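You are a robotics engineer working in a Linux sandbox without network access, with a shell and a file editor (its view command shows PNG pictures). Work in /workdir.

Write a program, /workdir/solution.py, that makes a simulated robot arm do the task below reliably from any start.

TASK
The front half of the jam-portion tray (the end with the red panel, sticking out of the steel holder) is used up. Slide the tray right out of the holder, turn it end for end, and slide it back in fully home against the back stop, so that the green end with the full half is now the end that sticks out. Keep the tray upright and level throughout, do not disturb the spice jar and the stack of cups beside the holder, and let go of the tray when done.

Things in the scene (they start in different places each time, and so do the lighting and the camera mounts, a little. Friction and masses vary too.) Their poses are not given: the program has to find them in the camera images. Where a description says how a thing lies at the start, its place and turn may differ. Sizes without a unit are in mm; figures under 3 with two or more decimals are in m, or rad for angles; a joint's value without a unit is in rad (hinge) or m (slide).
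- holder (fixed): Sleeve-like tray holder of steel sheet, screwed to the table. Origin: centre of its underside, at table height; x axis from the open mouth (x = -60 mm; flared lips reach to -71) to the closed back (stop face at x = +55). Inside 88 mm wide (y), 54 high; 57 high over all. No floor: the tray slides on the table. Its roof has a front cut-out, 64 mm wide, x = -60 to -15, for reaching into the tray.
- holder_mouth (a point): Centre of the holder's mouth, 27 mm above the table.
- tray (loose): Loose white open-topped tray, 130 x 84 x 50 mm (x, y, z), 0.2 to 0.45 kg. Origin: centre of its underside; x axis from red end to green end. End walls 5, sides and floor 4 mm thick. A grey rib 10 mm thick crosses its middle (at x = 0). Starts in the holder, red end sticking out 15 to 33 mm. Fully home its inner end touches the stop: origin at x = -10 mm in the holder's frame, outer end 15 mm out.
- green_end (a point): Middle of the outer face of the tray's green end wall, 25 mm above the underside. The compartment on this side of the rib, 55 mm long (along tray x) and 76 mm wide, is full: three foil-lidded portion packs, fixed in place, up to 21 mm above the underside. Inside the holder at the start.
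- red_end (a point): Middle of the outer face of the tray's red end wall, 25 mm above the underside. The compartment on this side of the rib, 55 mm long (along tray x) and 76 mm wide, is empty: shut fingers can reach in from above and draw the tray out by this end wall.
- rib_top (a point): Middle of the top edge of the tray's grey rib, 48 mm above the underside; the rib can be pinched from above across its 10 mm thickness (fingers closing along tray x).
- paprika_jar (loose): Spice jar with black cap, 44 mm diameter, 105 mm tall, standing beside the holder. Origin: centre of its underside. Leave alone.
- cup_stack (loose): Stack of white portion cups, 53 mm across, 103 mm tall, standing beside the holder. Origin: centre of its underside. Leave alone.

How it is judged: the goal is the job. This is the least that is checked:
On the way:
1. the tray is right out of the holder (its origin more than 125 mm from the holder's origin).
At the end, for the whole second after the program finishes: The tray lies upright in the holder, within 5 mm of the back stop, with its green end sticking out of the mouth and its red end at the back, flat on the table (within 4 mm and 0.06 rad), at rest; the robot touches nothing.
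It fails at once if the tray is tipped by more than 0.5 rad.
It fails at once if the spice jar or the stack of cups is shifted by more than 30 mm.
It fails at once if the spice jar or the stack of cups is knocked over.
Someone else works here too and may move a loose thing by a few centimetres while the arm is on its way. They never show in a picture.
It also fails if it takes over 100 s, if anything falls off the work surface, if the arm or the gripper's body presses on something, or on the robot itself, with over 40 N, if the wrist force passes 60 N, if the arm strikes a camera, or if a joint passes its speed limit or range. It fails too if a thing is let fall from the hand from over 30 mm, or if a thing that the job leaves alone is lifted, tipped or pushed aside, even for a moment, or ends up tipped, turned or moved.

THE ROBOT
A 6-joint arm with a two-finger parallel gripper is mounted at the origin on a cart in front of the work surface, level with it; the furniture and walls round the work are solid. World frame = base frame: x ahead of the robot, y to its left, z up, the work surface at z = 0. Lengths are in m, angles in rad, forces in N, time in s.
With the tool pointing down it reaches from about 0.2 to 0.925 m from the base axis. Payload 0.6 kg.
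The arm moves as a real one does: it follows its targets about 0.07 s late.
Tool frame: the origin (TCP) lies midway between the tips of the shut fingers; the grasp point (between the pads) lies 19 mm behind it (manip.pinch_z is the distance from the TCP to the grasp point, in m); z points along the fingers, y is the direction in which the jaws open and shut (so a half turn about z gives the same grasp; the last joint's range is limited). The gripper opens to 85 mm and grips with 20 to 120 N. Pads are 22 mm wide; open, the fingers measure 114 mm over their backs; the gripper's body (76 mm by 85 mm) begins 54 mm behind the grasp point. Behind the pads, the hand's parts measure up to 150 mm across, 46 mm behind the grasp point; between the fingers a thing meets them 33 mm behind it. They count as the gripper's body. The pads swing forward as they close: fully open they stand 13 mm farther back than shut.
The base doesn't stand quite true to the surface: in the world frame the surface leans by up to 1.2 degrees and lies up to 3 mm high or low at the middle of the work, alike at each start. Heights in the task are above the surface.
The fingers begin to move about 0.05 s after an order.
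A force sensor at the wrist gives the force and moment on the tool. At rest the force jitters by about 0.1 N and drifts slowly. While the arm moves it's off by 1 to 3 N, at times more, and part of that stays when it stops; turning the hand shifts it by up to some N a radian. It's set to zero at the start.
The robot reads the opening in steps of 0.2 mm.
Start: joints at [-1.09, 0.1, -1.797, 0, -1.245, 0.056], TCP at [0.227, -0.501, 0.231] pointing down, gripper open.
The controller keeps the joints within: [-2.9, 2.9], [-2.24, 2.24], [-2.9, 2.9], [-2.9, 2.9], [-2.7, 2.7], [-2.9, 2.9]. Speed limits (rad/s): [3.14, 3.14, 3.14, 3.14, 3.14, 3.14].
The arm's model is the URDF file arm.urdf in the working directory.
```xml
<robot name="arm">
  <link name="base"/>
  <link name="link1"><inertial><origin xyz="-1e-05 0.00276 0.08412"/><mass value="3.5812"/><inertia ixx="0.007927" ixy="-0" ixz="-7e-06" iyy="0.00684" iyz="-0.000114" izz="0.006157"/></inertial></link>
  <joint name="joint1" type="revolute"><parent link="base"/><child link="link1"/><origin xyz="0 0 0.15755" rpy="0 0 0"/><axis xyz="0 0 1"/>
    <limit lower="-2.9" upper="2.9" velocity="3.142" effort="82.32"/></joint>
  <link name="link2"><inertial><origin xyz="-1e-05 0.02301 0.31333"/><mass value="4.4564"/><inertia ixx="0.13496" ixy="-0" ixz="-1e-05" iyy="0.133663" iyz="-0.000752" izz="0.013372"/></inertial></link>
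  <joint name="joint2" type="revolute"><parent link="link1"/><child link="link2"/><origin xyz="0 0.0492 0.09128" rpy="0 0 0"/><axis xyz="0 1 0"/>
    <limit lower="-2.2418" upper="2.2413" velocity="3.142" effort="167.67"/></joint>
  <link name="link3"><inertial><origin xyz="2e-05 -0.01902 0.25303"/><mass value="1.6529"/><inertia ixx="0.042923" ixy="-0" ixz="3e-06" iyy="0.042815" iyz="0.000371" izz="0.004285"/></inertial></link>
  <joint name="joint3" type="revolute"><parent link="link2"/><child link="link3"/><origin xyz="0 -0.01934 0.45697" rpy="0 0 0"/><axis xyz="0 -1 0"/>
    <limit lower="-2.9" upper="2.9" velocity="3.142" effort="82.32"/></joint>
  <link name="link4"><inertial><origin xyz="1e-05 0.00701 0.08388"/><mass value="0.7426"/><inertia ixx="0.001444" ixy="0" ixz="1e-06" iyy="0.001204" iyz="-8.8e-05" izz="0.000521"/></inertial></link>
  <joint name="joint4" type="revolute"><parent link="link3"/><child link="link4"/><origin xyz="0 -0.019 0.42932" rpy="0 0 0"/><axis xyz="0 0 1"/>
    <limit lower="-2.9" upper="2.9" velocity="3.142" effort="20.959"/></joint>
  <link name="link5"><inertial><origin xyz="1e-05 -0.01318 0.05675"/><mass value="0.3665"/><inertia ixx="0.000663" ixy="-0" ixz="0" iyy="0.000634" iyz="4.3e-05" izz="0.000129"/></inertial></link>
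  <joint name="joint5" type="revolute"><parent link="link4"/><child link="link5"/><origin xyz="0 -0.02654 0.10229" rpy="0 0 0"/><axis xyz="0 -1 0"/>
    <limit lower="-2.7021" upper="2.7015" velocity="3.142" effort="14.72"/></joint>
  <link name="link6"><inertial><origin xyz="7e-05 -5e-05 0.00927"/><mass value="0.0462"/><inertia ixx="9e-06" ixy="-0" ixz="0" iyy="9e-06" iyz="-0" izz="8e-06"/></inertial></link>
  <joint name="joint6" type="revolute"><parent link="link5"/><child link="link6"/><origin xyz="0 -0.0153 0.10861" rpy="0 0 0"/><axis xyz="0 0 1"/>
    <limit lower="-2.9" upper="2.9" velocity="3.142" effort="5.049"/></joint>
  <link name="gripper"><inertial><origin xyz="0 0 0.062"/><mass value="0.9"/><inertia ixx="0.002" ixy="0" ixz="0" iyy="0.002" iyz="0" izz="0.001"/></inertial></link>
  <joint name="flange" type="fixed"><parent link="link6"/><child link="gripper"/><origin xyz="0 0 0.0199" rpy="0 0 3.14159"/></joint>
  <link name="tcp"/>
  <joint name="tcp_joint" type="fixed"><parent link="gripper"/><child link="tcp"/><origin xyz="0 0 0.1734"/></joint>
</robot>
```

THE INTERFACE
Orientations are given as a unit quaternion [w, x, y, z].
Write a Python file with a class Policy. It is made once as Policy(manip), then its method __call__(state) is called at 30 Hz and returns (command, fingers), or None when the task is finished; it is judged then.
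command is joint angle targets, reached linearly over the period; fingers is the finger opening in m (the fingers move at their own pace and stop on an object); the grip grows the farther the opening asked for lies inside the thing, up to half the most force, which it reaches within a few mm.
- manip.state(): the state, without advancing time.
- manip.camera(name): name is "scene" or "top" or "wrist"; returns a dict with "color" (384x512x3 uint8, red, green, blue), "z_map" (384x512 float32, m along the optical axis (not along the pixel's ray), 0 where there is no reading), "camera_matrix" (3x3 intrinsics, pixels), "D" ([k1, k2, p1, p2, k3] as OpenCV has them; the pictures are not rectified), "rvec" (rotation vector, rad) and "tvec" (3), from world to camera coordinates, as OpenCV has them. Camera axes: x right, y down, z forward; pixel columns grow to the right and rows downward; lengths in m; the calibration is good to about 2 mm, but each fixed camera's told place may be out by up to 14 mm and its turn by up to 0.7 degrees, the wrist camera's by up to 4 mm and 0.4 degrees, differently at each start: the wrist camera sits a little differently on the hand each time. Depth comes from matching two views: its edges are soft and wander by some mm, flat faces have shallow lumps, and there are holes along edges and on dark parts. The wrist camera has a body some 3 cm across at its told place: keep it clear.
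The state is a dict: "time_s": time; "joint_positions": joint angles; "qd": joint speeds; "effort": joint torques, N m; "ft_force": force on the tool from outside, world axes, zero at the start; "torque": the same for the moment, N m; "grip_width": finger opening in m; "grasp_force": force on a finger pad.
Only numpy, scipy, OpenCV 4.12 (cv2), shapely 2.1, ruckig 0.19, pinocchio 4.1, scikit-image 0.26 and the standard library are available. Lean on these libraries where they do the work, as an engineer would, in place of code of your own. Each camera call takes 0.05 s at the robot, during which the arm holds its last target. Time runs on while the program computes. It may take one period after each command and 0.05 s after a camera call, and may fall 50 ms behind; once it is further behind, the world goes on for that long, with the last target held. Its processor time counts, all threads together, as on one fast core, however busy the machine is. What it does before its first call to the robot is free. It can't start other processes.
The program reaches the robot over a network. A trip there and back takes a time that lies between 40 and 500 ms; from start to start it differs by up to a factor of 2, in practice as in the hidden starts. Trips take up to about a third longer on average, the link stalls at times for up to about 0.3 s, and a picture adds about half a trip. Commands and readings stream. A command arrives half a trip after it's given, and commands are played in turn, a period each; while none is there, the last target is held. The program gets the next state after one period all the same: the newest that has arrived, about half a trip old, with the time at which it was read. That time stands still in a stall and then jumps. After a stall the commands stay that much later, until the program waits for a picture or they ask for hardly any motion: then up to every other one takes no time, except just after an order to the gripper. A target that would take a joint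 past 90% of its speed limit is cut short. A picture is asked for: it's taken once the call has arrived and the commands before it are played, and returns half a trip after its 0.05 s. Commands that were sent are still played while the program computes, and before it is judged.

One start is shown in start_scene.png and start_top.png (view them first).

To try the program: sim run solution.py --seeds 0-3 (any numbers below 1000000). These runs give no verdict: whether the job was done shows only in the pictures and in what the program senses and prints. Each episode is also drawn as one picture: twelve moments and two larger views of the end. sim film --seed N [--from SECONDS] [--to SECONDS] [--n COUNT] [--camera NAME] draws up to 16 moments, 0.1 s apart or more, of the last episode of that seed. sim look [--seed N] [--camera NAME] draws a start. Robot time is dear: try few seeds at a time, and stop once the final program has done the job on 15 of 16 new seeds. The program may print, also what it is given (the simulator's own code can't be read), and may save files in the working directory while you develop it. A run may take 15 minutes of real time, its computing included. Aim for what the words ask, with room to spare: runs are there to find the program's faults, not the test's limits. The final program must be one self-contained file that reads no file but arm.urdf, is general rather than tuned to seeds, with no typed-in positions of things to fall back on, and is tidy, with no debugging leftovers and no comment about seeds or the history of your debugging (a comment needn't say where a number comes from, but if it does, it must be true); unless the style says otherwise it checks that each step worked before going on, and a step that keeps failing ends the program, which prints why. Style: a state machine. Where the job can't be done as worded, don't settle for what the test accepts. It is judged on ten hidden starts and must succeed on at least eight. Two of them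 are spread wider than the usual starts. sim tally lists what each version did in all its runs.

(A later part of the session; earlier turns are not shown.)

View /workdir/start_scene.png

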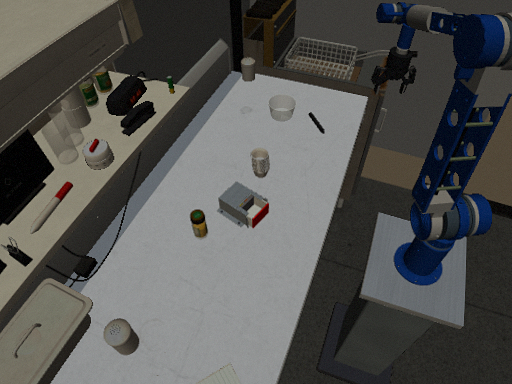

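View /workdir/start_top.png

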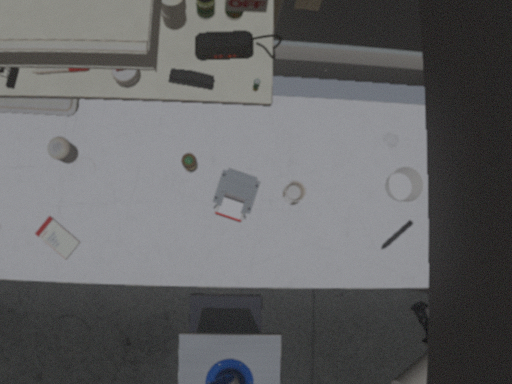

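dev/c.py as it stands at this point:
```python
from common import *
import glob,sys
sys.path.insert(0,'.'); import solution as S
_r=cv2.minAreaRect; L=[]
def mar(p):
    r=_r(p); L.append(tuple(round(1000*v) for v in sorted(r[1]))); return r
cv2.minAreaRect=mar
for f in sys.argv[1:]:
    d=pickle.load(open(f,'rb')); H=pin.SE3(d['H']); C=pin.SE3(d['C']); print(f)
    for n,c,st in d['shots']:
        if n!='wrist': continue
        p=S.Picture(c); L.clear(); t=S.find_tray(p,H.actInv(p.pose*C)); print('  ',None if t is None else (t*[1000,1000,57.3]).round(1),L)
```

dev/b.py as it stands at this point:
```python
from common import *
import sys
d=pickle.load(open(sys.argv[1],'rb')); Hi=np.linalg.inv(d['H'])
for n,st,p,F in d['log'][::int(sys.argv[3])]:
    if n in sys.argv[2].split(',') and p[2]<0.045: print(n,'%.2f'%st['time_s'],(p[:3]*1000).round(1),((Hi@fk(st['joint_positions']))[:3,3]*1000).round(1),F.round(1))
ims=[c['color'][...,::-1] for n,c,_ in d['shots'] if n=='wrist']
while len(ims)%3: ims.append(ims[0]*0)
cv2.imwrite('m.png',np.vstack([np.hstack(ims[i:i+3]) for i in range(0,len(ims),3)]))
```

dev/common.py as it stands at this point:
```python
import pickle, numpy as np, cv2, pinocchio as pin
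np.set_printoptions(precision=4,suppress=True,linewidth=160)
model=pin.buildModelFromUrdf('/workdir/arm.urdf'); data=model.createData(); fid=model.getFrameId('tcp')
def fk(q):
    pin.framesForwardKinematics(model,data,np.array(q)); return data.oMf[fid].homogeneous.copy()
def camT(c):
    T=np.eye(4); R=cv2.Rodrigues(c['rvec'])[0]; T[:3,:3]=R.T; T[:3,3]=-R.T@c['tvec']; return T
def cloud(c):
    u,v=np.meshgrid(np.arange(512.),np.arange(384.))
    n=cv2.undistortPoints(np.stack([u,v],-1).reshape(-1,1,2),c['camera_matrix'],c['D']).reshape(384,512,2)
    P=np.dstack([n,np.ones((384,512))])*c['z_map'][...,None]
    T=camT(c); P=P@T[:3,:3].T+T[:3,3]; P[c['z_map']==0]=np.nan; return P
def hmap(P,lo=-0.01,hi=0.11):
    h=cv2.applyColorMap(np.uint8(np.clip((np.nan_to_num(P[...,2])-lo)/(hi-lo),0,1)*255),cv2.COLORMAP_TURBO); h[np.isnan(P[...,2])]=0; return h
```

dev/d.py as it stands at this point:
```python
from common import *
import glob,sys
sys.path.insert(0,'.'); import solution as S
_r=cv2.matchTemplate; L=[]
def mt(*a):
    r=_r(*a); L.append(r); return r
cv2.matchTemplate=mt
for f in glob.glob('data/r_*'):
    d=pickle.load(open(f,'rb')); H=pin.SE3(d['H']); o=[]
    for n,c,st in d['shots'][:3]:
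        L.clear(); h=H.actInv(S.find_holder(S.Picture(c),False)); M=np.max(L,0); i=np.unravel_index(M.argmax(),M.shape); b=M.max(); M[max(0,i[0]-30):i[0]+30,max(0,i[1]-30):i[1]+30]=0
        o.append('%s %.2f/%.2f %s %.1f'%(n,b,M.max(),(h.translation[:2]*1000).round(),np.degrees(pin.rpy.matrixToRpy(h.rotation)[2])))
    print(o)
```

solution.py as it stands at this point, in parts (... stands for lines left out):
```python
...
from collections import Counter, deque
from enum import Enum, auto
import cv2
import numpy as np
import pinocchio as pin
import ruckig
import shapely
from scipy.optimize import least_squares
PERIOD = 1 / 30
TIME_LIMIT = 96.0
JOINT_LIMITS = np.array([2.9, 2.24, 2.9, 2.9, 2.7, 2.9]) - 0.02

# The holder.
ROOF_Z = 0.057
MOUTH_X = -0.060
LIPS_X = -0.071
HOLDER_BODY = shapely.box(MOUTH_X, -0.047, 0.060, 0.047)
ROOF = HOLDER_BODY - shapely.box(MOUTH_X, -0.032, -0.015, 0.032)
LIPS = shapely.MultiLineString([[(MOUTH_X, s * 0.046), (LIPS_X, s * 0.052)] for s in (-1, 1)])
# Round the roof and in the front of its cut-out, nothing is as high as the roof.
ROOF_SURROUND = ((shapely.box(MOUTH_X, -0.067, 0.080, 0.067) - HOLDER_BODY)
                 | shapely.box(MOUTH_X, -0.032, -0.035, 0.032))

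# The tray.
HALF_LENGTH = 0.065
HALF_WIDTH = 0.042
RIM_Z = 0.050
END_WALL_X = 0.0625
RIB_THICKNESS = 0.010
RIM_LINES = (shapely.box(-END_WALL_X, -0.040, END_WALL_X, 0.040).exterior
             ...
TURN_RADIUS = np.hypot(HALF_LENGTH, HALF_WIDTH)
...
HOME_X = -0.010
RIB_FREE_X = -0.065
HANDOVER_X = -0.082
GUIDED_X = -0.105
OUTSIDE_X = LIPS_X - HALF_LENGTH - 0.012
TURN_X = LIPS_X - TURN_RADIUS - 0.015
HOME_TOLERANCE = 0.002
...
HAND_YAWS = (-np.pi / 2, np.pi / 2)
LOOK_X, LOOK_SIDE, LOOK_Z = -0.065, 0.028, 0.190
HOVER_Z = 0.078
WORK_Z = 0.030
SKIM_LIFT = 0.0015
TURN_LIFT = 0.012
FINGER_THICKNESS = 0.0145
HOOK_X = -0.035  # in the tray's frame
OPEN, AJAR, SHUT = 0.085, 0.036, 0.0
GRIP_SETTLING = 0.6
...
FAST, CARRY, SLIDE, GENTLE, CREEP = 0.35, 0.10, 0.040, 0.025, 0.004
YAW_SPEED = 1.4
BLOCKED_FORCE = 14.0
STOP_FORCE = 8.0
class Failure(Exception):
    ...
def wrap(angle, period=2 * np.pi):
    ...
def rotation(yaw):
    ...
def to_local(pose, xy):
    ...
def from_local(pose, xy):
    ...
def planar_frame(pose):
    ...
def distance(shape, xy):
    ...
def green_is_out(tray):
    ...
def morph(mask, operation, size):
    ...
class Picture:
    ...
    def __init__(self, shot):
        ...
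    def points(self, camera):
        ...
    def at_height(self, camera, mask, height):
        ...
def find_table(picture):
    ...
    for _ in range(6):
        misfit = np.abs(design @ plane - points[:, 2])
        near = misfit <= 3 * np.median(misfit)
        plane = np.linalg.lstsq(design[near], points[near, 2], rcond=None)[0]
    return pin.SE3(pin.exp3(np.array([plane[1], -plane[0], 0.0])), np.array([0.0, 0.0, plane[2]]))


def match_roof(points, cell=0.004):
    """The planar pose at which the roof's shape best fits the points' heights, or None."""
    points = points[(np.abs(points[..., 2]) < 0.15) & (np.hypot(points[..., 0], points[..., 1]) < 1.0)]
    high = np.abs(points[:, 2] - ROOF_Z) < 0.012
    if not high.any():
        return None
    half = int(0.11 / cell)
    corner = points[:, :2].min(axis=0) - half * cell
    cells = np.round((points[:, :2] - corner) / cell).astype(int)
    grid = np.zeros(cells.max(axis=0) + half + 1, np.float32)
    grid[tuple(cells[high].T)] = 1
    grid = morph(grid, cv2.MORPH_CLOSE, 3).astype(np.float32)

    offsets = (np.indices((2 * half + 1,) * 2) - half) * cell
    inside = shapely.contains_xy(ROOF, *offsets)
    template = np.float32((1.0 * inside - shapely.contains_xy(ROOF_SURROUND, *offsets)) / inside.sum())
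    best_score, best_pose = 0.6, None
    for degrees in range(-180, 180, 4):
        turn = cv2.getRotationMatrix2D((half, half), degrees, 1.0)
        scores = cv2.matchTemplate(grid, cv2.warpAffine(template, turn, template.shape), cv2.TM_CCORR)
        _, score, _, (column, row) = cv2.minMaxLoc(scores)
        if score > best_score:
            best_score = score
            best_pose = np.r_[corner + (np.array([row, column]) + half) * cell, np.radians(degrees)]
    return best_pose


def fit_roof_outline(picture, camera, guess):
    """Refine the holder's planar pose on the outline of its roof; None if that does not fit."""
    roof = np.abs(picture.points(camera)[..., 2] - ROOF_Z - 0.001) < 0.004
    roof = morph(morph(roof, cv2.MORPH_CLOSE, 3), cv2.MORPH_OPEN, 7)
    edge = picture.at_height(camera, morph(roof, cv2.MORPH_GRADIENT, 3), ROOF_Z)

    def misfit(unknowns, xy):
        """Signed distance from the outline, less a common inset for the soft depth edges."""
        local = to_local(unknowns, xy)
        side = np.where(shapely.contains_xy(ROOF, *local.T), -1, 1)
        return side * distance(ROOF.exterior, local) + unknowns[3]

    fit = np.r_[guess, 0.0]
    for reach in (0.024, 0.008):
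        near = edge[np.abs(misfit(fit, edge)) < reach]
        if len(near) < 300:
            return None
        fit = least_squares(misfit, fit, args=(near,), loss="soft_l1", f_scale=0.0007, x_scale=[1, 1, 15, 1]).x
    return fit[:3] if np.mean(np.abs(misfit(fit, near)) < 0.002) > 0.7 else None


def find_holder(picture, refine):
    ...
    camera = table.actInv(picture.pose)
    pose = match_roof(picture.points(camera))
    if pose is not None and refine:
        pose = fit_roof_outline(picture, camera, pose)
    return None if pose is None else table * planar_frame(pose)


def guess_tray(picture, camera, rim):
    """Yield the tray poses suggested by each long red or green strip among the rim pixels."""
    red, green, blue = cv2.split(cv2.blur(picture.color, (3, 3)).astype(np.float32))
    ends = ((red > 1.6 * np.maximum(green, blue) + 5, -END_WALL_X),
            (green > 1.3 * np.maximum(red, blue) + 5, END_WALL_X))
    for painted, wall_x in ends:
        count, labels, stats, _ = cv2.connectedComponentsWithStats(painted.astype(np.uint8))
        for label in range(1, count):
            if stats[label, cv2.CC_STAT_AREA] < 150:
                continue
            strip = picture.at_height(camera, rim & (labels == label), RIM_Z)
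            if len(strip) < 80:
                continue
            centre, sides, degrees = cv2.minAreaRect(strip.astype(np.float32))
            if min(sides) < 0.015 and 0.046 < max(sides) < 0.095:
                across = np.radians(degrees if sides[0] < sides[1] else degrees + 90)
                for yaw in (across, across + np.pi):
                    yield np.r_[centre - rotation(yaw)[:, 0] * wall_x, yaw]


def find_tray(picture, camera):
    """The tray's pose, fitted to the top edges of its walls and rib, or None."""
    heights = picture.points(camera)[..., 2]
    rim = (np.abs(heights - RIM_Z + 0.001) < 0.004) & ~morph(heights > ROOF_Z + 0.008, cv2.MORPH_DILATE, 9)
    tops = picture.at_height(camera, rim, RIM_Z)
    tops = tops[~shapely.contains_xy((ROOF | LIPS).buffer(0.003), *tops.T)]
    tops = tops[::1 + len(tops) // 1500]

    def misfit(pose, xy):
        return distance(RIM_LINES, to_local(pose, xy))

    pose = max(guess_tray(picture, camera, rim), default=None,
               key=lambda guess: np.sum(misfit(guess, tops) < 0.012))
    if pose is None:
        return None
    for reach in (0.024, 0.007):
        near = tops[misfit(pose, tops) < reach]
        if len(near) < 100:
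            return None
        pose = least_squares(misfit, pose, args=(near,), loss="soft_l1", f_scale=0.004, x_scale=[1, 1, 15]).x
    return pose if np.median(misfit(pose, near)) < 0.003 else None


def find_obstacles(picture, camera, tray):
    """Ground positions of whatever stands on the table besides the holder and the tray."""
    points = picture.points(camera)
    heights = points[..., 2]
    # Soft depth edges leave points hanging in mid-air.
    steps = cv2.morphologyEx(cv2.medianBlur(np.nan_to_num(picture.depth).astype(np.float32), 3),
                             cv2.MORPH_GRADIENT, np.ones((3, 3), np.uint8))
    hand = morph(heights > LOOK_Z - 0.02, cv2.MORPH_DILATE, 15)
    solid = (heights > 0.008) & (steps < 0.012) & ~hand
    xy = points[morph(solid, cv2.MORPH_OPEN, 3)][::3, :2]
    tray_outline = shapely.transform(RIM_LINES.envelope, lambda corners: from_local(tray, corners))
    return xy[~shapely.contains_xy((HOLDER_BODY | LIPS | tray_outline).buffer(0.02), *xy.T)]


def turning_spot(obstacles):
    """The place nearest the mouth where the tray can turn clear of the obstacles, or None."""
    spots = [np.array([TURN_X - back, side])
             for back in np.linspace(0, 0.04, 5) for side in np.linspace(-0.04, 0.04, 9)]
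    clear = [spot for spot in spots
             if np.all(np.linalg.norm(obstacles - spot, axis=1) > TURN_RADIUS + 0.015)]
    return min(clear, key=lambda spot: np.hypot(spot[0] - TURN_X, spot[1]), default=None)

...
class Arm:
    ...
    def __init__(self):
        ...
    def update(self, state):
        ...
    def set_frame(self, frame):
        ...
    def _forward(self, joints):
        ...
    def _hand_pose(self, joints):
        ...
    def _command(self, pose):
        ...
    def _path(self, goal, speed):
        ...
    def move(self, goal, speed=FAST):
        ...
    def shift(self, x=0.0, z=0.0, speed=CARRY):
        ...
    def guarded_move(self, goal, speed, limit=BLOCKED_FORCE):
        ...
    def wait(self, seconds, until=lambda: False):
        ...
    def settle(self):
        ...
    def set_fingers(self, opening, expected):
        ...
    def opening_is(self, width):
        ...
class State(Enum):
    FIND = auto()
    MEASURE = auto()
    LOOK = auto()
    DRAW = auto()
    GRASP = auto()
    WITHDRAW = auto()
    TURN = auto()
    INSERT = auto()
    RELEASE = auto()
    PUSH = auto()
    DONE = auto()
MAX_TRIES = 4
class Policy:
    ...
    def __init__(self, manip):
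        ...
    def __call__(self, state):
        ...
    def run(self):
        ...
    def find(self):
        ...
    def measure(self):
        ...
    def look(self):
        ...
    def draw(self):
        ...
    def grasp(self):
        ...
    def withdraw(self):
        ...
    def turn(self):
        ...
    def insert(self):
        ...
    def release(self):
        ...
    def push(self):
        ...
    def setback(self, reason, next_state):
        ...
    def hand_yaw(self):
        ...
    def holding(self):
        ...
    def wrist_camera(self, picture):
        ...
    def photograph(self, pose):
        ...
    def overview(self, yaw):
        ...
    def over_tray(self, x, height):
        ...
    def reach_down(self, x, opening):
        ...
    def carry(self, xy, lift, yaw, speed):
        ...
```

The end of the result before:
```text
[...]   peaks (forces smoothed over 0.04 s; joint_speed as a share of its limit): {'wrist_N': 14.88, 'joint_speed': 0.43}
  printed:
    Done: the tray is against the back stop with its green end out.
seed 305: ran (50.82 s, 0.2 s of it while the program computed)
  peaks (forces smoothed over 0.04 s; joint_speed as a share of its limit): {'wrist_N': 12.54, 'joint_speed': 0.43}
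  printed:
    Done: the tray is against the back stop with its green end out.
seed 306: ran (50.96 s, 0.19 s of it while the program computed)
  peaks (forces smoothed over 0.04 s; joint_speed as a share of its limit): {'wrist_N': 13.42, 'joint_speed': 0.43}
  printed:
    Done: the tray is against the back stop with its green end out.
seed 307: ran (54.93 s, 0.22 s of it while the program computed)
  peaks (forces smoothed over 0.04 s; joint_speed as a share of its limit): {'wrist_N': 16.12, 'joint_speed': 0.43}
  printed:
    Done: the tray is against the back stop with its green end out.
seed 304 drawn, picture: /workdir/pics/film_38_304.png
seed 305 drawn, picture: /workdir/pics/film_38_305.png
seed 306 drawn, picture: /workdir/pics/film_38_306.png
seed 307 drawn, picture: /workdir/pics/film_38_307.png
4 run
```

```bash
cd /workdir; cat solution.py dev/tail.py > dev/logged.py; sim run dev/logged.py --seeds 301 | tee dev/out.txt; f=$(grep -o 'data/r_.*pkl' dev/out.txt); python3 dev/c.py $f; python3 dev/b.py $f none 1
```

View /workdir/m.png

```text
seed 301: ran (55.79 s, 0.57 s of it while the program computed)
  peaks (forces smoothed over 0.04 s; joint_speed as a share of its limit): {'wrist_N': 4.48, 'joint_speed': 0.43}
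  printed:
      0.0 find F [0. 0. 0.] [0. 0. 0.] w 85.3 g 0 
      6.7 measure F [-2.9 -2.2 -2.5] [2.8 2.3 3.3] w 85.1 g 0 (array([ 0.5717, -0.0161, -0.0044]), array([ 0.32,  0.72, 21.59]))
       tray [-11.7   1.3 360.6]
      8.2 look F [ 0.5 -1.3 -0.4] [2.  0.4 1. ] w 85.1 g 0 
       tray [-11.2  -0.  359.4]
     16.1 draw F [-0.4 -1.5 -1.7] [2.7 1.2 1.5] w -0.0 g 0 
       tray [-82.1   0.7 359.4]
     18.2 look F [-0.3 -3.  -1.3] [2.5 1.1 3.3] w 85.1 g 0 
       tray [-82.1   0.5 359.5]
     24.4 grasp F [-0.6 -1.3 -1.9] [6.7 2.1 1.6] w 8.7 g 62 
     27.5 withdraw F [-0.4 -0.7 -3.6] [1.9 1.  1.3] w 8.7 g 61 
     31.7 turn F [-1.4 -1.7 -4.5] [ 2.1  1.6 -1. ] w 8.7 g 61 [-0.16338863  0.        ]
     36.0 insert F [-1.  -0.8 -3.4] [ 1.2  0.8 -1.8] w 8.7 g 61 
     37.1 release F [-0.6 -0.1 -3. ] [0.2 0.4 0.2] w 35.0 g 0 
       tray [-82.1  -0.2 180.2]
     39.1 look F [-1.1 -1.5 -1.9] [1.4 0.9 2.1] w 85.1 g 0 
       tray None
    Setback at 41.0 s: the tray is not seen where it was.
     41.0 push F [-2.2 -0.5 -1.7] [1.1 1.9 3.3] w 0.0 g 0 
       tray [-8.200e+01 -1.000e-01  1.801e+02]
     42.8 look F [-2.6 -1.1 -0.6] [1.6 0.6 2. ] w 85.1 g 0 
       tray None
    Setback at 44.6 s: the tray is not seen where it was.
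     44.6 push F [-1.7 -1.7 -1.2] [2.1 1.8 3.8] w 0.0 g 0 
       tray [-82.   -0.3 180. ]
     46.5 look F [-2.5 -0.9 -2.3] [1.1 1.  1.8] w 85.1 g 0 
       tray None
    Setback at 48.3 s: the tray is not seen where it was.
     48.3 push F [-1.6 -1.4 -2.8] [1.6 2.1 2.3] w 0.0 g 0 
       tray [-82.1  -0.2 180. ]
     50.1 look F [-1.5 -0.7 -2.5] [1.7 2.1 1.1] w 85.1 g 0 
       tray None
    Setback at 51.9 s: the tray is not seen where it was.
     51.9 push F [-2.7 -1.2 -2.5] [1.4 3.6 2.8] w 0.0 g 0 
       tray [-82.1  -0.2 180.3]
     53.8 look F [-2.4 -1.6 -1.8] [2.4 1.4 1.8] w 85.1 g 0 
    Giving up: PUSH was tried 4 times; the tray is not seen where it was.
    data/r_34877.pkl
seed 301 drawn, picture: /workdir/pics/film_39_301.png
1 run
data/r_34877.pkl
   [-11.6  -1.  359.5] [(4, 81)]
   [-12.   -0.1 359.5] [(5, 80)]
   [-11.7   1.3 360.6] [(4, 81)]
   [-11.2  -0.  359.4] [(4, 83)]
   [-82.1   0.7 359.4] [(5, 81), (5, 64)]
   [-82.1   0.5 359.5] [(6, 83), (8, 66)]
   [-82.1  -0.2 180.2] [(3, 63), (7, 79)]
   None [(4, 15), (4, 25)]
   [-82.   -0.1 180.1] [(3, 64), (7, 79)]
   None [(4, 15), (4, 25)]
   [-82.   -0.3 180. ] [(3, 64), (7, 80)]
   None [(4, 15), (4, 26)]
   [-82.1  -0.2 180. ] [(3, 64), (7, 80)]
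   None [(4, 15), (4, 26)]
   [-82.1  -0.2 180.3] [(4, 64), (7, 80)]
```

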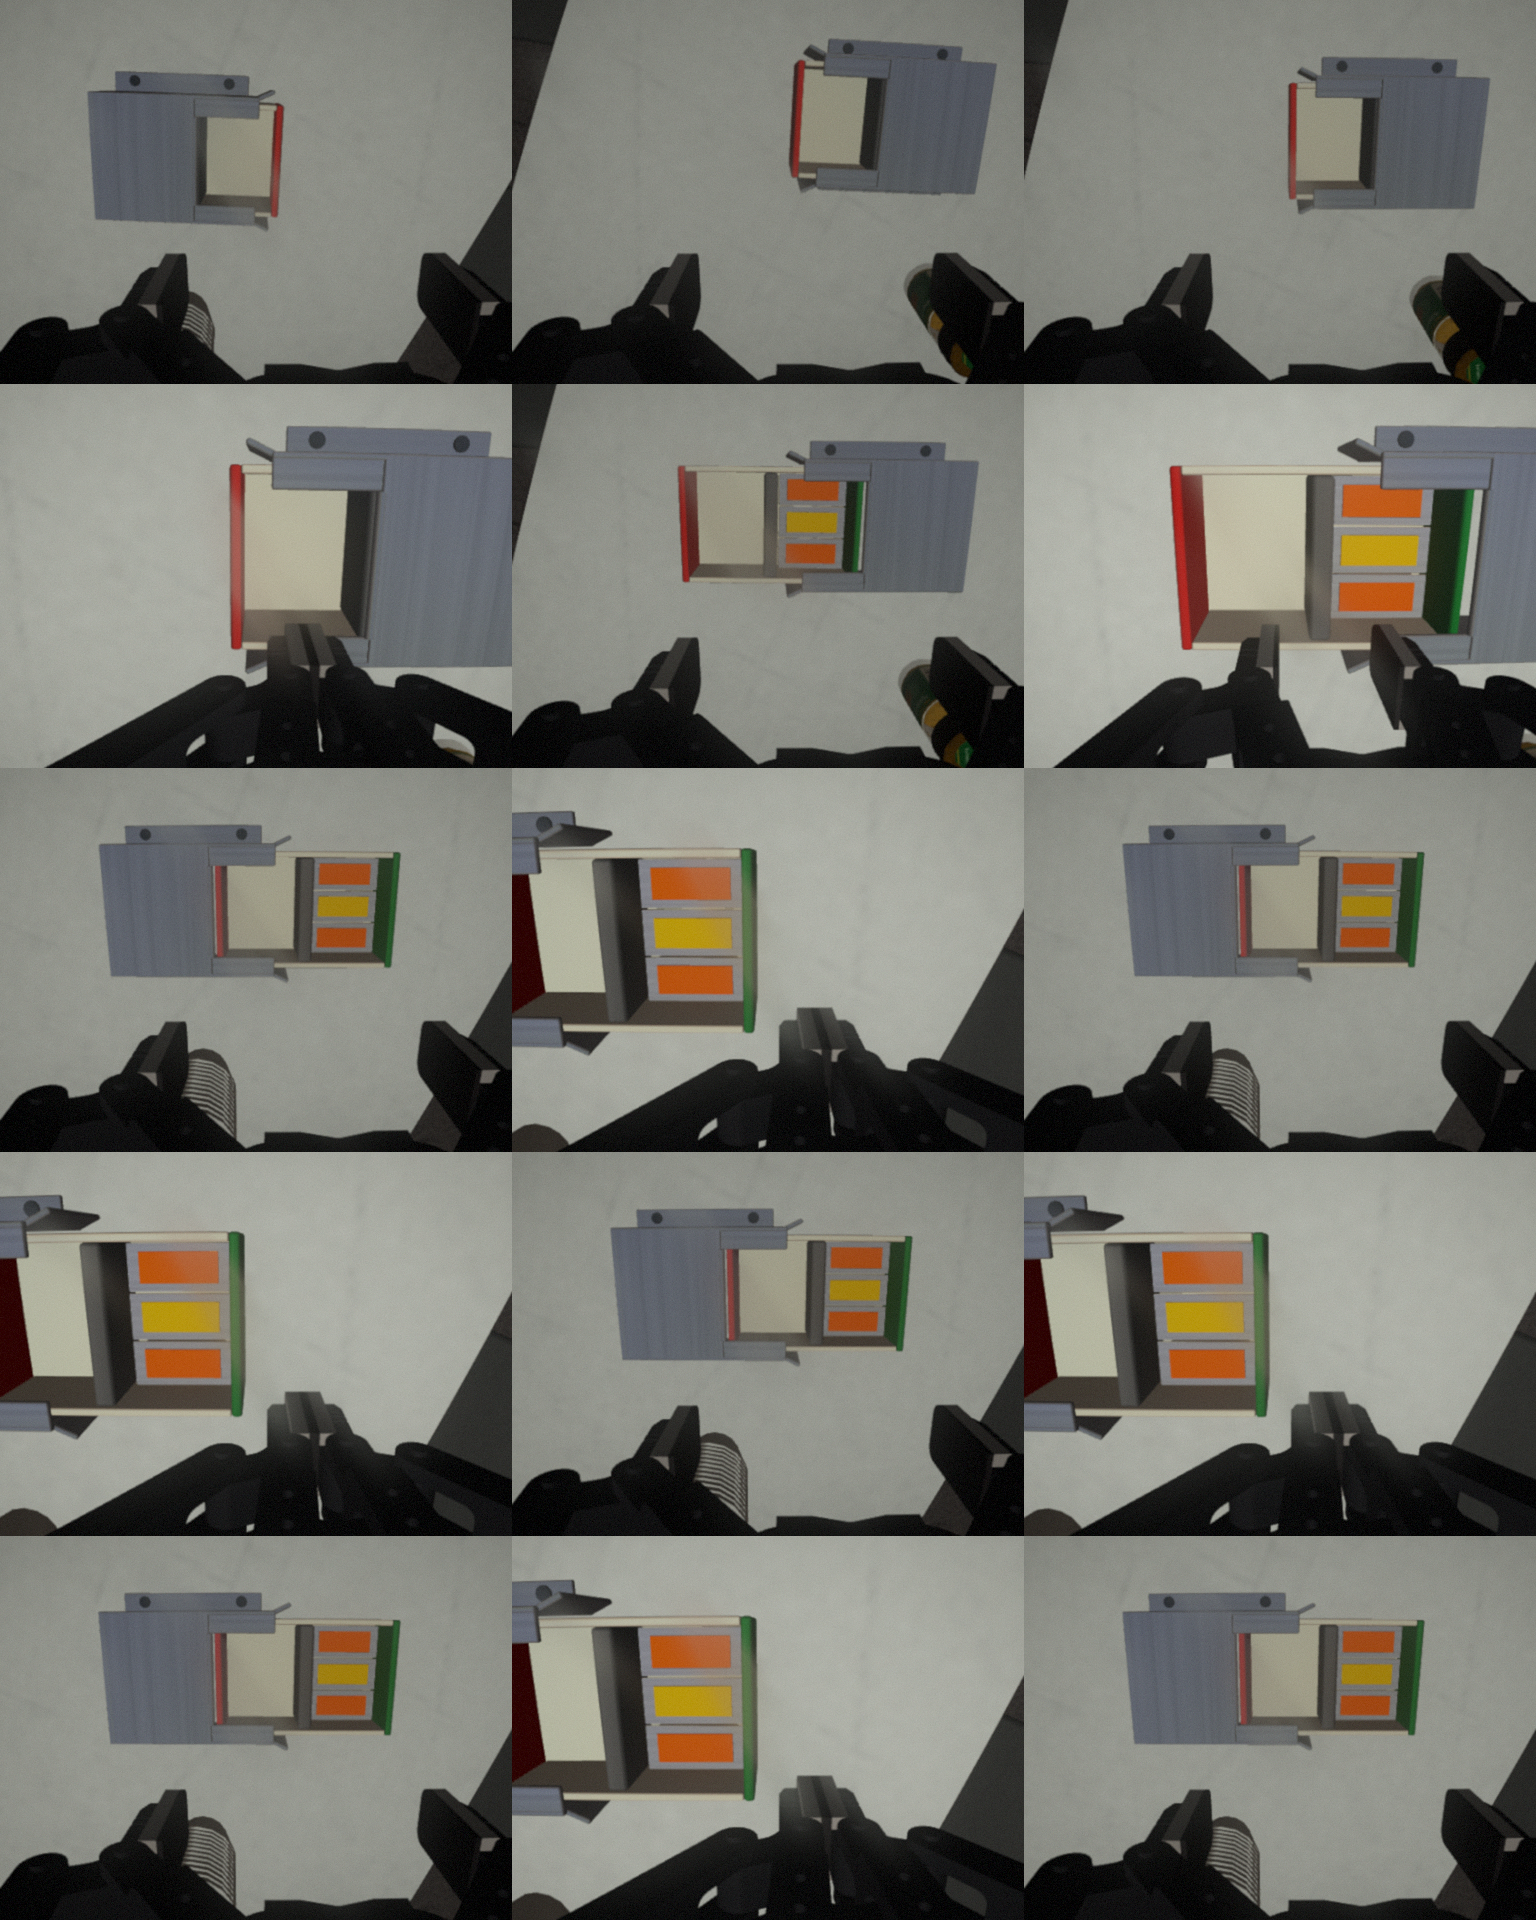

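```bash
cd /workdir; cp solution.py dev/old_solution.py; python3 - <<'E'
s=open('solution.py').read()
a=s.index("def match_roof"); b=s.index("def fit_roof_outline")
s=s[:a]+'''def match_shape(xy, votes, shape, surround, cell, angles):
    """Slide and turn a shape over a map of the votes cast at the points xy.

    Return the best planar pose and its score: the votes under the shape less those under its
    surround, per cell of the shape. The angles to try are in degrees.
    """
    half = int(0.11 / cell)
    corner = xy.min(axis=0) - half * cell
    cells = np.round((xy - corner) / cell).astype(int)
    total, count = np.zeros((2, *(cells.max(axis=0) + half + 1)))
    np.add.at(total, tuple(cells.T), votes)
    np.add.at(count, tuple(cells.T), 1.0)
    # A cell without a point of its own takes the votes of its neighbours.
    total, count = (cv2.GaussianBlur(layer, (3, 3), 0.5) for layer in (total, count))
    grid = np.float32(total / np.maximum(count, 1e-6))

    offsets = (np.indices((2 * half + 1,) * 2) - half) * cell
    inside = shapely.contains_xy(shape, *offsets)
    template = np.float32((1.0 * inside - shapely.contains_xy(surround, *offsets)) / inside.sum())
    matches = []
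    for degrees in angles:
        turn = cv2.getRotationMatrix2D((half, half), degrees, 1.0)
        scores = cv2.matchTemplate(grid, cv2.warpAffine(template, turn, template.shape), cv2.TM_CCORR)
        _, score, _, (column, row) = cv2.minMaxLoc(scores)
        matches.append((np.r_[corner + (np.array([row, column]) + half) * cell, np.radians(degrees)], score))
    return max(matches, key=lambda match: match[1])


def match_roof(points):
    """The planar pose at which the roof's shape best fits the points' heights, or None."""
    points = points[(np.abs(points[..., 2]) < 0.15) & (np.hypot(points[..., 0], points[..., 1]) < 1.0)]
    high = np.abs(points[:, 2] - ROOF_Z) < 0.012
    pose, score = match_shape(points[:, :2], 1.0 * high, ROOF, ROOF_SURROUND, 0.004, range(-180, 180, 4))
    return pose if score > 0.55 else None


'''+s[b:]
a=s.index("def guess_tray"); b=s.index("def find_obstacles")
s=s[:a]+'''def find_tray(picture, camera):
    """The tray's pose from the top edges of its walls and rib, or None."""
    heights = picture.points(camera)[..., 2]
    # A ray that gets down to the rim's height either ends there or shows that no rim is there.
    open_view = (heights < RIM_Z + 0.003) & ~morph(heights > ROOF_Z + 0.008, cv2.MORPH_DILATE, 9)
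    xy = picture.at_height(camera, open_view, RIM_Z)
    beside_holder = ~shapely.contains_xy((ROOF | LIPS).buffer(0.003), *xy.T)
    xy, heights, colors = (values[beside_holder] for values in (xy, heights[open_view], picture.color[open_view]))
    on_rim = heights > RIM_Z - 0.005
    if on_rim.sum() < 200:
        return None
    guess, score = match_shape(xy, np.where(on_rim, 1.0, -0.5), RIM_LINES.buffer(0.0025), shapely.Polygon(),
                               0.002, range(-90, 90, 3))
    if score < 0.04:
        return None

    def misfit(pose, tops):
        return distance(RIM_LINES, to_local(pose, tops))

    rim = xy[on_rim]
    near = rim[misfit(guess, rim) < 0.007]
    fit = least_squares(misfit, guess, args=(near[::1 + len(near) // 1500],),
                        loss="soft_l1", f_scale=0.004, x_scale=[1, 1, 15])
    return tell_ends_apart(fit.x, rim, colors[on_rim] / np.median(colors, axis=0))


def tell_ends_apart(pose, rim, colors):
    """Point a tray pose from the red end to the green; None if its end walls show neither colour."""
    along, across = to_local(pose, rim).T
    on_end = (np.abs(np.abs(along) - END_WALL_X) < 0.003) & (np.abs(across) < HALF_WIDTH)
    if on_end.sum() < 100:
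        return None
    red, green, _ = colors[on_end].T
    greener_ahead = np.sum(np.sign(along[on_end]) * (green - red)) / np.sum(green + red)
    if abs(greener_ahead) < 0.04:
        return None
    return pose if greener_ahead > 0 else pose + [0.0, 0.0, np.pi]


'''+s[b:]
open('solution.py','w').write(s)
E
cat > dev/g.py <<'E'
from common import *
import glob,sys,time
sys.path.insert(0,'.'); import solution as S, old_solution as O
_m=S.match_shape; L=[]
def ms(*a):
    r=_m(*a); L.append(r); return r
S.match_shape=ms
rng=np.random.default_rng(0); V,U=np.indices((384,512))
for f in sorted(glob.glob('data/r_*')):
    d=pickle.load(open(f,'rb')); H=pin.SE3(d['H']); C=pin.SE3(d['C']); o=[]; D=[]; sc=[];bad=0;G=[]
    for i,(n,c,st) in enumerate(d['shots'][:10]):
        p=S.Picture(c)
        if i<3:
            h=S.find_holder(p,i>0); h=(O.find_holder(p,True) if i else H).actInv(h); o.append('%.2f %s %.1f'%(L[-1][1],(h.translation[:2]*1e3).round(1),np.degrees(pin.rpy.matrixToRpy(h.rotation)[2])))
        if n!='wrist': continue
        cam=H.actInv(p.pose*C); t0=time.process_time(); t=S.find_tray(p,cam); t0=time.process_time()-t0; sc.append(round(L[-1][1],2)); u=O.find_tray(p,cam)
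        if t is None: print('NONE',i); continue
        G.append(np.abs(L[-1][0][:2]-t[:2]).max()*1e3)
        if u is not None: D.append(np.abs([*(t-u)[:2]*1e3,57.3*S.wrap(t[2]-u[2])]))
        else: print('  old failed, new',t)
        a=.7*np.exp(-((U-rng.uniform(200,380))**2+(V-150)**2)/2/90**2)[...,None]; p.color=np.uint8(p.color*(1-a)+a*np.median(p.color,axis=(0,1))*[1.1,1.07,1])
        g=S.find_tray(p,cam); bad+= g is None or abs(g[2]-t[2])>.1
    print(f[7:-4],o,'\n    ',sc,'diff',np.max(D,0).round(1),'guess %.1f'%max(G),'glare fails',bad,'t %.2f'%t0, 'last',(t*[1e3,1e3,57.3]).round(1))
E
OMP_NUM_THREADS=1 python3 dev/g.py
```

```text
24054 ['0.89 [11.   8.5] 1.8', '0.86 [-0. -0.] -0.0', '0.86 [-0.  0.] 0.0'] 
     [0.18, 0.15, 0.2, 0.19, 0.42, 0.49, 0.41, 0.43, 0.09] diff [0.  0.1 0.2] guess 2.0 glare fails 0 t 0.10 last [ -8.7  -0.1 179.6]
27873 ['0.85 [ 1.4 18.7] 1.4', '0.85 [0. 0.] 0.0', '0.84 [-0. -0.] -0.0'] 
     [0.25, 0.24, 0.23, 0.26, 0.38, 0.49, 0.4, 0.41, 0.09] diff [0.1 0.2 0.2] guess 1.8 glare fails 0 t 0.10 last [ -8.6   0.3 180. ]
30170 ['0.89 [11.5  0.7] 1.2', '0.86 [0. 0.] 0.0', '0.85 [0. 0.] 0.0'] 
     [0.1, 0.11, 0.11, 0.09, 0.43, 0.49, 0.44, 0.45, 0.09] diff [0.2 0.1 0.1] guess 1.6 glare fails 0 t 0.10 last [ -9.   -0.1 179.7]
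  old failed, new [-0.0831 -0.0007  3.1405]
34877 ['0.85 [ -7.9 -14.2] 2.4', '0.86 [0. 0.] 0.0', '0.85 [0. 0.] 0.0'] 
     [0.11, 0.09, 0.09, 0.12, 0.44, 0.55, 0.42, 0.45, 0.42] diff [0.  0.6 0.5] guess 1.2 glare fails 0 t 0.10 last [-82.1  -0.  180.2]
45000 ['0.86 [  5.  -11.1] 0.3', '0.85 [0. 0.] 0.0', '0.83 [0. 0.] 0.0'] 
     [0.23, 0.21, 0.22, 0.21, 0.41, 0.46, 0.41, 0.39, 0.08] diff [0.1 0.1 0.2] guess 1.6 glare fails 0 t 0.10 last [ -8.5   0.7 180.3]
45267 ['0.86 [4.4 4.3] -1.5', '0.86 [0. 0.] 0.0', '0.86 [0. 0.] 0.0'] 
     [0.22, 0.2, 0.21, 0.22, 0.4, 0.37, 0.39, 0.48, 0.43] diff [0.1 0.1 0.3] guess 1.9 glare fails 0 t 0.11 last [-137.8    3.2  179.6]
63679 ['0.89 [-0.6  0.7] 1.3', '0.86 [0. 0.] 0.0', '0.85 [-0. -0.] -0.0'] 
     [0.11, 0.09, 0.09, 0.13, 0.39, 0.51, 0.43, 0.43, 0.1] diff [0.  0.1 0.1] guess 1.3 glare fails 0 t 0.08 last [ -9.   -0.3 180.1]
64201 ['0.89 [-0.1  1.2] -1.6', '0.86 [0. 0.] 0.0', '0.83 [-0.  0.] 0.0'] 
     [0.25, 0.24, 0.23, 0.24, 0.42, 0.51, 0.46, 0.42, 0.09] diff [0.1 0.2 0.2] guess 1.5 glare fails 0 t 0.10 last [ -9.   -0.4 179.8]
70416 ['0.85 [ 2.6 -1.8] 2.8', '0.86 [ 0. -0.] -0.0', '0.85 [0. 0.] 0.0'] 
     [0.11, 0.09, 0.09, 0.13, 0.45, 0.51, 0.44, 0.46, 0.09] diff [0.  0.  0.1] guess 1.9 glare fails 0 t 0.10 last [ -8.9  -0.8 180.5]
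91284 ['0.86 [ 10.4 -20.6] 0.3', '0.85 [-0. -0.] -0.0', '0.84 [0. 0.] 0.0'] 
     [0.12, 0.07, 0.09, 0.11, 0.45, 0.49, 0.43, 0.38, 0.08] diff [0.  0.2 0.2] guess 1.8 glare fails 0 t 0.10 last [ -8.5  -1.2 179.7]
```

```bash
cd /workdir; cat > dev/h.py <<'E'
from common import *
import glob,sys,types
src=open('solution.py').read()
_r=cv2.matchTemplate; L=[]
def mt(*a):
    r=_r(*a); L.append(r); return r
cv2.matchTemplate=mt
ds=[pickle.load(open(f,'rb')) for f in sorted(glob.glob('data/r_*'))]
for neg,low in(('-0.5','on_rim'),('-0.3','on_rim'),('-0.5','heights > RIM_Z - 0.015'),('-0.3','heights > RIM_Z - 0.015')):
    S=types.ModuleType('S'); exec(src.replace('on_rim, 1.0, -0.5',low+', 1.0, '+neg),S.__dict__); R=[]
    for d in ds:
        H=pin.SE3(d['H']); C=pin.SE3(d['C'])
        for n,c,st in d['shots'][3:10]:
            p=S.Picture(c); L.clear(); t=S.find_tray(p,H.actInv(p.pose*C)); M=np.max(L,0); i=np.unravel_index(M.argmax(),M.shape); b=M.max(); M[max(0,i[0]-10):i[0]+10,max(0,i[1]-10):i[1]+10]=0; R.append((t[0],b,M.max(),b/M.max()))
    R=np.array(R)
    for m in(R[:,0]>-.015,R[:,0]<=-.015): print(neg,low,m.sum(),'min best %.3f max wrong %.3f min ratio %.2f'%(R[m,1].min(),R[m,2].max(),R[m,3].min()))
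E
OMP_NUM_THREADS=1 python3 dev/h.py
```

```text
-0.5 on_rim 18 min best 0.076 max wrong 0.085 min ratio 1.11
-0.5 on_rim 52 min best 0.188 max wrong 0.320 min ratio 1.43
-0.3 on_rim 17 min best 0.089 max wrong 0.086 min ratio 1.15
-0.3 on_rim 53 min best 0.104 max wrong 0.327 min ratio 1.02
-0.5 heights > RIM_Z - 0.015 17 min best 0.131 max wrong 0.127 min ratio 1.14
-0.5 heights > RIM_Z - 0.015 53 min best 0.127 max wrong 0.395 min ratio 1.01
Traceback (most recent call last):
  File "/workdir/dev/h.py", line 14, in <module>
    p=S.Picture(c); L.clear(); t=S.find_tray(p,H.actInv(p.pose*C)); M=np.max(L,0); i=np.unravel_index(M.argmax(),M.shape); b=M.max(); M[max(0,i[0]-10):i[0]+10,max(0,i[1]-10):i[1]+10]=0; R.append((t[0],b,M.max(),b/M.max()))
                                                                                                                                                                                                    ~^^^
TypeError: 'NoneType' object is not subscriptable
```

```bash
cd /workdir; python3 - <<'E'
s=open('solution.py').read()
def rep(a,b):
    global s
    assert s.count(a)==1,(a,s.count(a)); s=s.replace(a,b)
rep('''    guess, score = match_shape(xy, np.where(on_rim, 1.0, -0.5), RIM_LINES.buffer(0.0025), shapely.Polygon(),
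                               0.002, range(-90, 90, 3))
''','''    # The tray cannot reach through the holder's walls.
    fence = shapely.get_coordinates(WALLS.offset_curve(0.004).segmentize(0.0002))
    votes = np.r_[np.where(on_rim, 1.0, -0.5), np.full(len(fence), -20.0)]
    guess, score = match_shape(np.r_[xy, fence], votes, RIM_LINES.buffer(0.0025), shapely.Polygon(),
                               0.002, range(-90, 90, 3))
''')
rep('''LIPS = shapely''','''WALLS = shapely.LineString([(MOUTH_X, 0.047), (0.060, 0.047), (0.060, -0.047), (MOUTH_X, -0.047)])
LIPS = shapely''')
open('solution.py','w').write(s)
s=open('dev/h.py').read()
s=s.replace("(('-0.5','on_rim'),('-0.3','on_rim'),('-0.5','heights > RIM_Z - 0.015'),('-0.3','heights > RIM_Z - 0.015'))","(('-0.5','on_rim'),('-0.8','on_rim'),('-0.5','heights > RIM_Z - 0.015'),('-1.0','heights > RIM_Z - 0.015'))")
s=s.replace("R.append((t[0],b,M.max(),b/M.max()))","j=np.unravel_index(M.argmax(),M.shape); R.append((t[0],b,M.max(),b/max(M.max(),1e-3),2*(j[0]-i[0]),2*(j[1]-i[1]),-90+3*np.argmax([l[j] for l in L])))").replace("R[m,3].min()))","R[m,3].min()),R[m][R[m,3].argmin()])")
open('dev/h.py','w').write(s)
E
python3 -c "import solution as S; print(S.WALLS.offset_curve(0.004).bounds)"; OMP_NUM_THREADS=1 python3 dev/h.py
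```

```text
(-0.06, -0.051000000000000004, 0.064, 0.051000000000000004)
-0.5 on_rim 18 min best 0.076 max wrong 0.076 min ratio 1.13 [  -0.0115    0.086     0.0762    1.1273   66.     -188.       54.    ]
-0.5 on_rim 52 min best 0.188 max wrong 0.320 min ratio 1.50 [-0.0816  0.4099  0.274   1.4959 62.      0.      0.    ]
Traceback (most recent call last):
  File "/workdir/dev/h.py", line 14, in <module>
    p=S.Picture(c); L.clear(); t=S.find_tray(p,H.actInv(p.pose*C)); M=np.max(L,0); i=np.unravel_index(M.argmax(),M.shape); b=M.max(); M[max(0,i[0]-10):i[0]+10,max(0,i[1]-10):i[1]+10]=0; j=np.unravel_index(M.argmax(),M.shape); R.append((t[0],b,M.max(),b/max(M.max(),1e-3),2*(j[0]-i[0]),2*(j[1]-i[1]),-90+3*np.argmax([l[j] for l in L])))
                                                                                                                                                                                                                                            ~^^^
TypeError: 'NoneType' object is not subscriptable
```

```bash
cd /workdir; python3 - <<'E'
s=open('solution.py').read()
a=s.index("    # The tray cannot reach through"); b=s.index("    def misfit(pose, tops)")
s=s[:a]+'''    # Rim that is seen counts in full; rim that the roof would hide counts for a little.
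    lattice = np.mgrid[MOUTH_X:HOME_X + HALF_LENGTH:0.001, -HALF_WIDTH:HALF_WIDTH:0.001].reshape(2, -1).T
    hidden = lattice[shapely.contains_xy(cover, *lattice.T)]
    guess, score = match_shape(np.r_[xy, hidden], np.r_[on_rim, np.full(len(hidden), 0.25)],
                               RIM_LINES.buffer(0.0025), shapely.Polygon(), 0.002, range(-90, 90, 3))
    if score < 0.17:
        return None

'''+s[b:]
def rep(a,b):
    global s
    assert s.count(a)==1,(a,s.count(a)); s=s.replace(a,b)
rep("WALLS = shapely.LineString([(MOUTH_X, 0.047), (0.060, 0.047), (0.060, -0.047), (MOUTH_X, -0.047)])\n","")
rep("    beside_holder = ~shapely.contains_xy((ROOF | LIPS).buffer(0.003), *xy.T)","    cover = (ROOF | LIPS).buffer(0.003)\n    beside_holder = ~shapely.contains_xy(cover, *xy.T)")
rep("    near = rim[misfit(guess, rim) < 0.007]\n","    near = rim[misfit(guess, rim) < 0.007]\n    if len(near) < 200:\n        return None\n")
open('solution.py','w').write(s)
s=open('dev/h.py').read()
s=s.replace("(('-0.5','on_rim'),('-0.8','on_rim'),('-0.5','heights > RIM_Z - 0.015'),('-1.0','heights > RIM_Z - 0.015'))","(('-0.5','on_rim'),)").replace("-10)","-5)").replace("]+10","]+5")
open('dev/h.py','w').write(s)
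E
export OMP_NUM_THREADS=1; python3 dev/h.py; python3 dev/g.py | grep -v '^[0-9]'
```

```text
-0.5 on_rim 18 min best 0.314 max wrong 0.287 min ratio 1.13 [-0.0118  0.325   0.2874  1.131  10.      0.      0.    ]
-0.5 on_rim 52 min best 0.342 max wrong 0.474 min ratio 1.21 [-0.0821  0.5704  0.4726  1.2068 60.      0.      0.    ]
     [0.35, 0.33, 0.36, 0.34, 0.57, 0.58, 0.56, 0.57, 0.33] diff [0.  0.1 0.2] guess 2.0 glare fails 0 t 0.10 last [ -8.7  -0.1 179.6]
     [0.43, 0.42, 0.42, 0.42, 0.56, 0.57, 0.57, 0.55, 0.33] diff [0.1 0.2 0.2] guess 1.8 glare fails 0 t 0.09 last [ -8.6   0.3 180. ]
     [0.34, 0.33, 0.34, 0.31, 0.57, 0.57, 0.57, 0.58, 0.32] diff [0.2 0.1 0.1] guess 1.8 glare fails 0 t 0.10 last [ -9.   -0.1 179.7]
  old failed, new [-0.0831 -0.0007  3.1405]
     [0.33, 0.33, 0.33, 0.35, 0.6, 0.64, 0.58, 0.6, 0.59] diff [0.  0.6 0.5] guess 1.2 glare fails 0 t 0.10 last [-82.1  -0.  180.2]
     [0.42, 0.41, 0.42, 0.4, 0.57, 0.56, 0.57, 0.54, 0.31] diff [0.1 0.1 0.2] guess 1.6 glare fails 0 t 0.09 last [ -8.5   0.7 180.3]
     [0.38, 0.37, 0.36, 0.36, 0.56, 0.48, 0.55, 0.58, 0.62] diff [0.1 0.1 0.3] guess 1.2 glare fails 0 t 0.10 last [-137.8    3.2  179.6]
     [0.34, 0.32, 0.32, 0.35, 0.55, 0.61, 0.59, 0.59, 0.33] diff [0.  0.1 0.1] guess 1.3 glare fails 0 t 0.08 last [ -9.   -0.3 180.1]
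     [0.43, 0.44, 0.43, 0.41, 0.57, 0.59, 0.58, 0.55, 0.33] diff [0.1 0.2 0.2] guess 1.5 glare fails 0 t 0.10 last [ -9.   -0.4 179.8]
     [0.34, 0.33, 0.32, 0.35, 0.59, 0.62, 0.59, 0.61, 0.32] diff [0.  0.  0.1] guess 1.4 glare fails 0 t 0.10 last [ -8.9  -0.8 180.5]
     [0.34, 0.31, 0.32, 0.34, 0.58, 0.61, 0.56, 0.56, 0.32] diff [0.  0.1 0.2] guess 1.2 glare fails 0 t 0.10 last [ -8.5  -1.2 179.7]
```

```bash
cd /workdir; sed -i 's/score < 0.17/score < 0.25/' solution.py; md5sum solution.py; sim run solution.py --seeds 301; for r in 400-403 404-407; do sim run solution.py --seeds $r; done | tee dev/final1.txt
```

```text
b64e50e80fad1850eb208bfa47376c38  solution.py
seed 301: ran (55.03 s, 0.68 s of it while the program computed)
  peaks (forces smoothed over 0.04 s; joint_speed as a share of its limit): {'wrist_N': 16.16, 'joint_speed': 0.43}
  printed:
    Done: the tray is against the back stop with its green end out.
seed 301 drawn, picture: /workdir/pics/film_40_301.png
1 run
seed 400: ran (50.98 s, 0.68 s of it while the program computed)
  peaks (forces smoothed over 0.04 s; joint_speed as a share of its limit): {'wrist_N': 12.57, 'joint_speed': 0.43}
  printed:
    Done: the tray is against the back stop with its green end out.
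seed 401: ran (50.55 s, 0.69 s of it while the program computed)
  peaks (forces smoothed over 0.04 s; joint_speed as a share of its limit): {'wrist_N': 14.67, 'joint_speed': 0.43}
  printed:
    Done: the tray is against the back stop with its green end out.
seed 402: ran (53.01 s, 0.67 s of it while the program computed)
  peaks (forces smoothed over 0.04 s; joint_speed as a share of its limit): {'wrist_N': 12.79, 'joint_speed': 0.43}
  printed:
    Done: the tray is against the back stop with its green end out.
seed 403: ran (50.38 s, 0.66 s of it while the program computed)
  peaks (forces smoothed over 0.04 s; joint_speed as a share of its limit): {'wrist_N': 13.21, 'joint_speed': 0.43}
  printed:
    Done: the tray is against the back stop with its green end out.
seed 400 drawn, picture: /workdir/pics/film_44_400.png
seed 401 drawn, picture: /workdir/pics/film_44_401.png
seed 402 drawn, picture: /workdir/pics/film_44_402.png
seed 403 drawn, picture: /workdir/pics/film_44_403.png
4 run
seed 404: ran (52.24 s, 0.63 s of it while the program computed)
  peaks (forces smoothed over 0.04 s; joint_speed as a share of its limit): {'wrist_N': 12.92, 'joint_speed': 0.43}
  printed:
    Done: the tray is against the back stop with its green end out.
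seed 405: ran (51.7 s, 0.68 s of it while the program computed)
  peaks (forces smoothed over 0.04 s; joint_speed as a share of its limit): {'wrist_N': 12.56, 'joint_speed': 0.43}
  printed:
    Done: the tray is against the back stop with its green end out.
seed 406: ran (50.73 s, 0.57 s of it while the program computed)
  peaks (forces smoothed over 0.04 s; joint_speed as a share of its limit): {'wrist_N': 13.01, 'joint_speed': 0.43}
  printed:
    Done: the tray is against the back stop with its green end out.
seed 407: ran (49.65 s, 0.62 s of it while the program computed)
  peaks (forces smoothed over 0.04 s; joint_speed as a share of its limit): {'wrist_N': 13.13, 'joint_speed': 0.43}
  printed:
    Done: the tray is against the back stop with its green end out.
seed 404 drawn, picture: /workdir/pics/film_48_404.png
seed 405 drawn, picture: /workdir/pics/film_48_405.png
seed 406 drawn, picture: /workdir/pics/film_48_406.png
seed 407 drawn, picture: /workdir/pics/film_48_407.png
4 run
```

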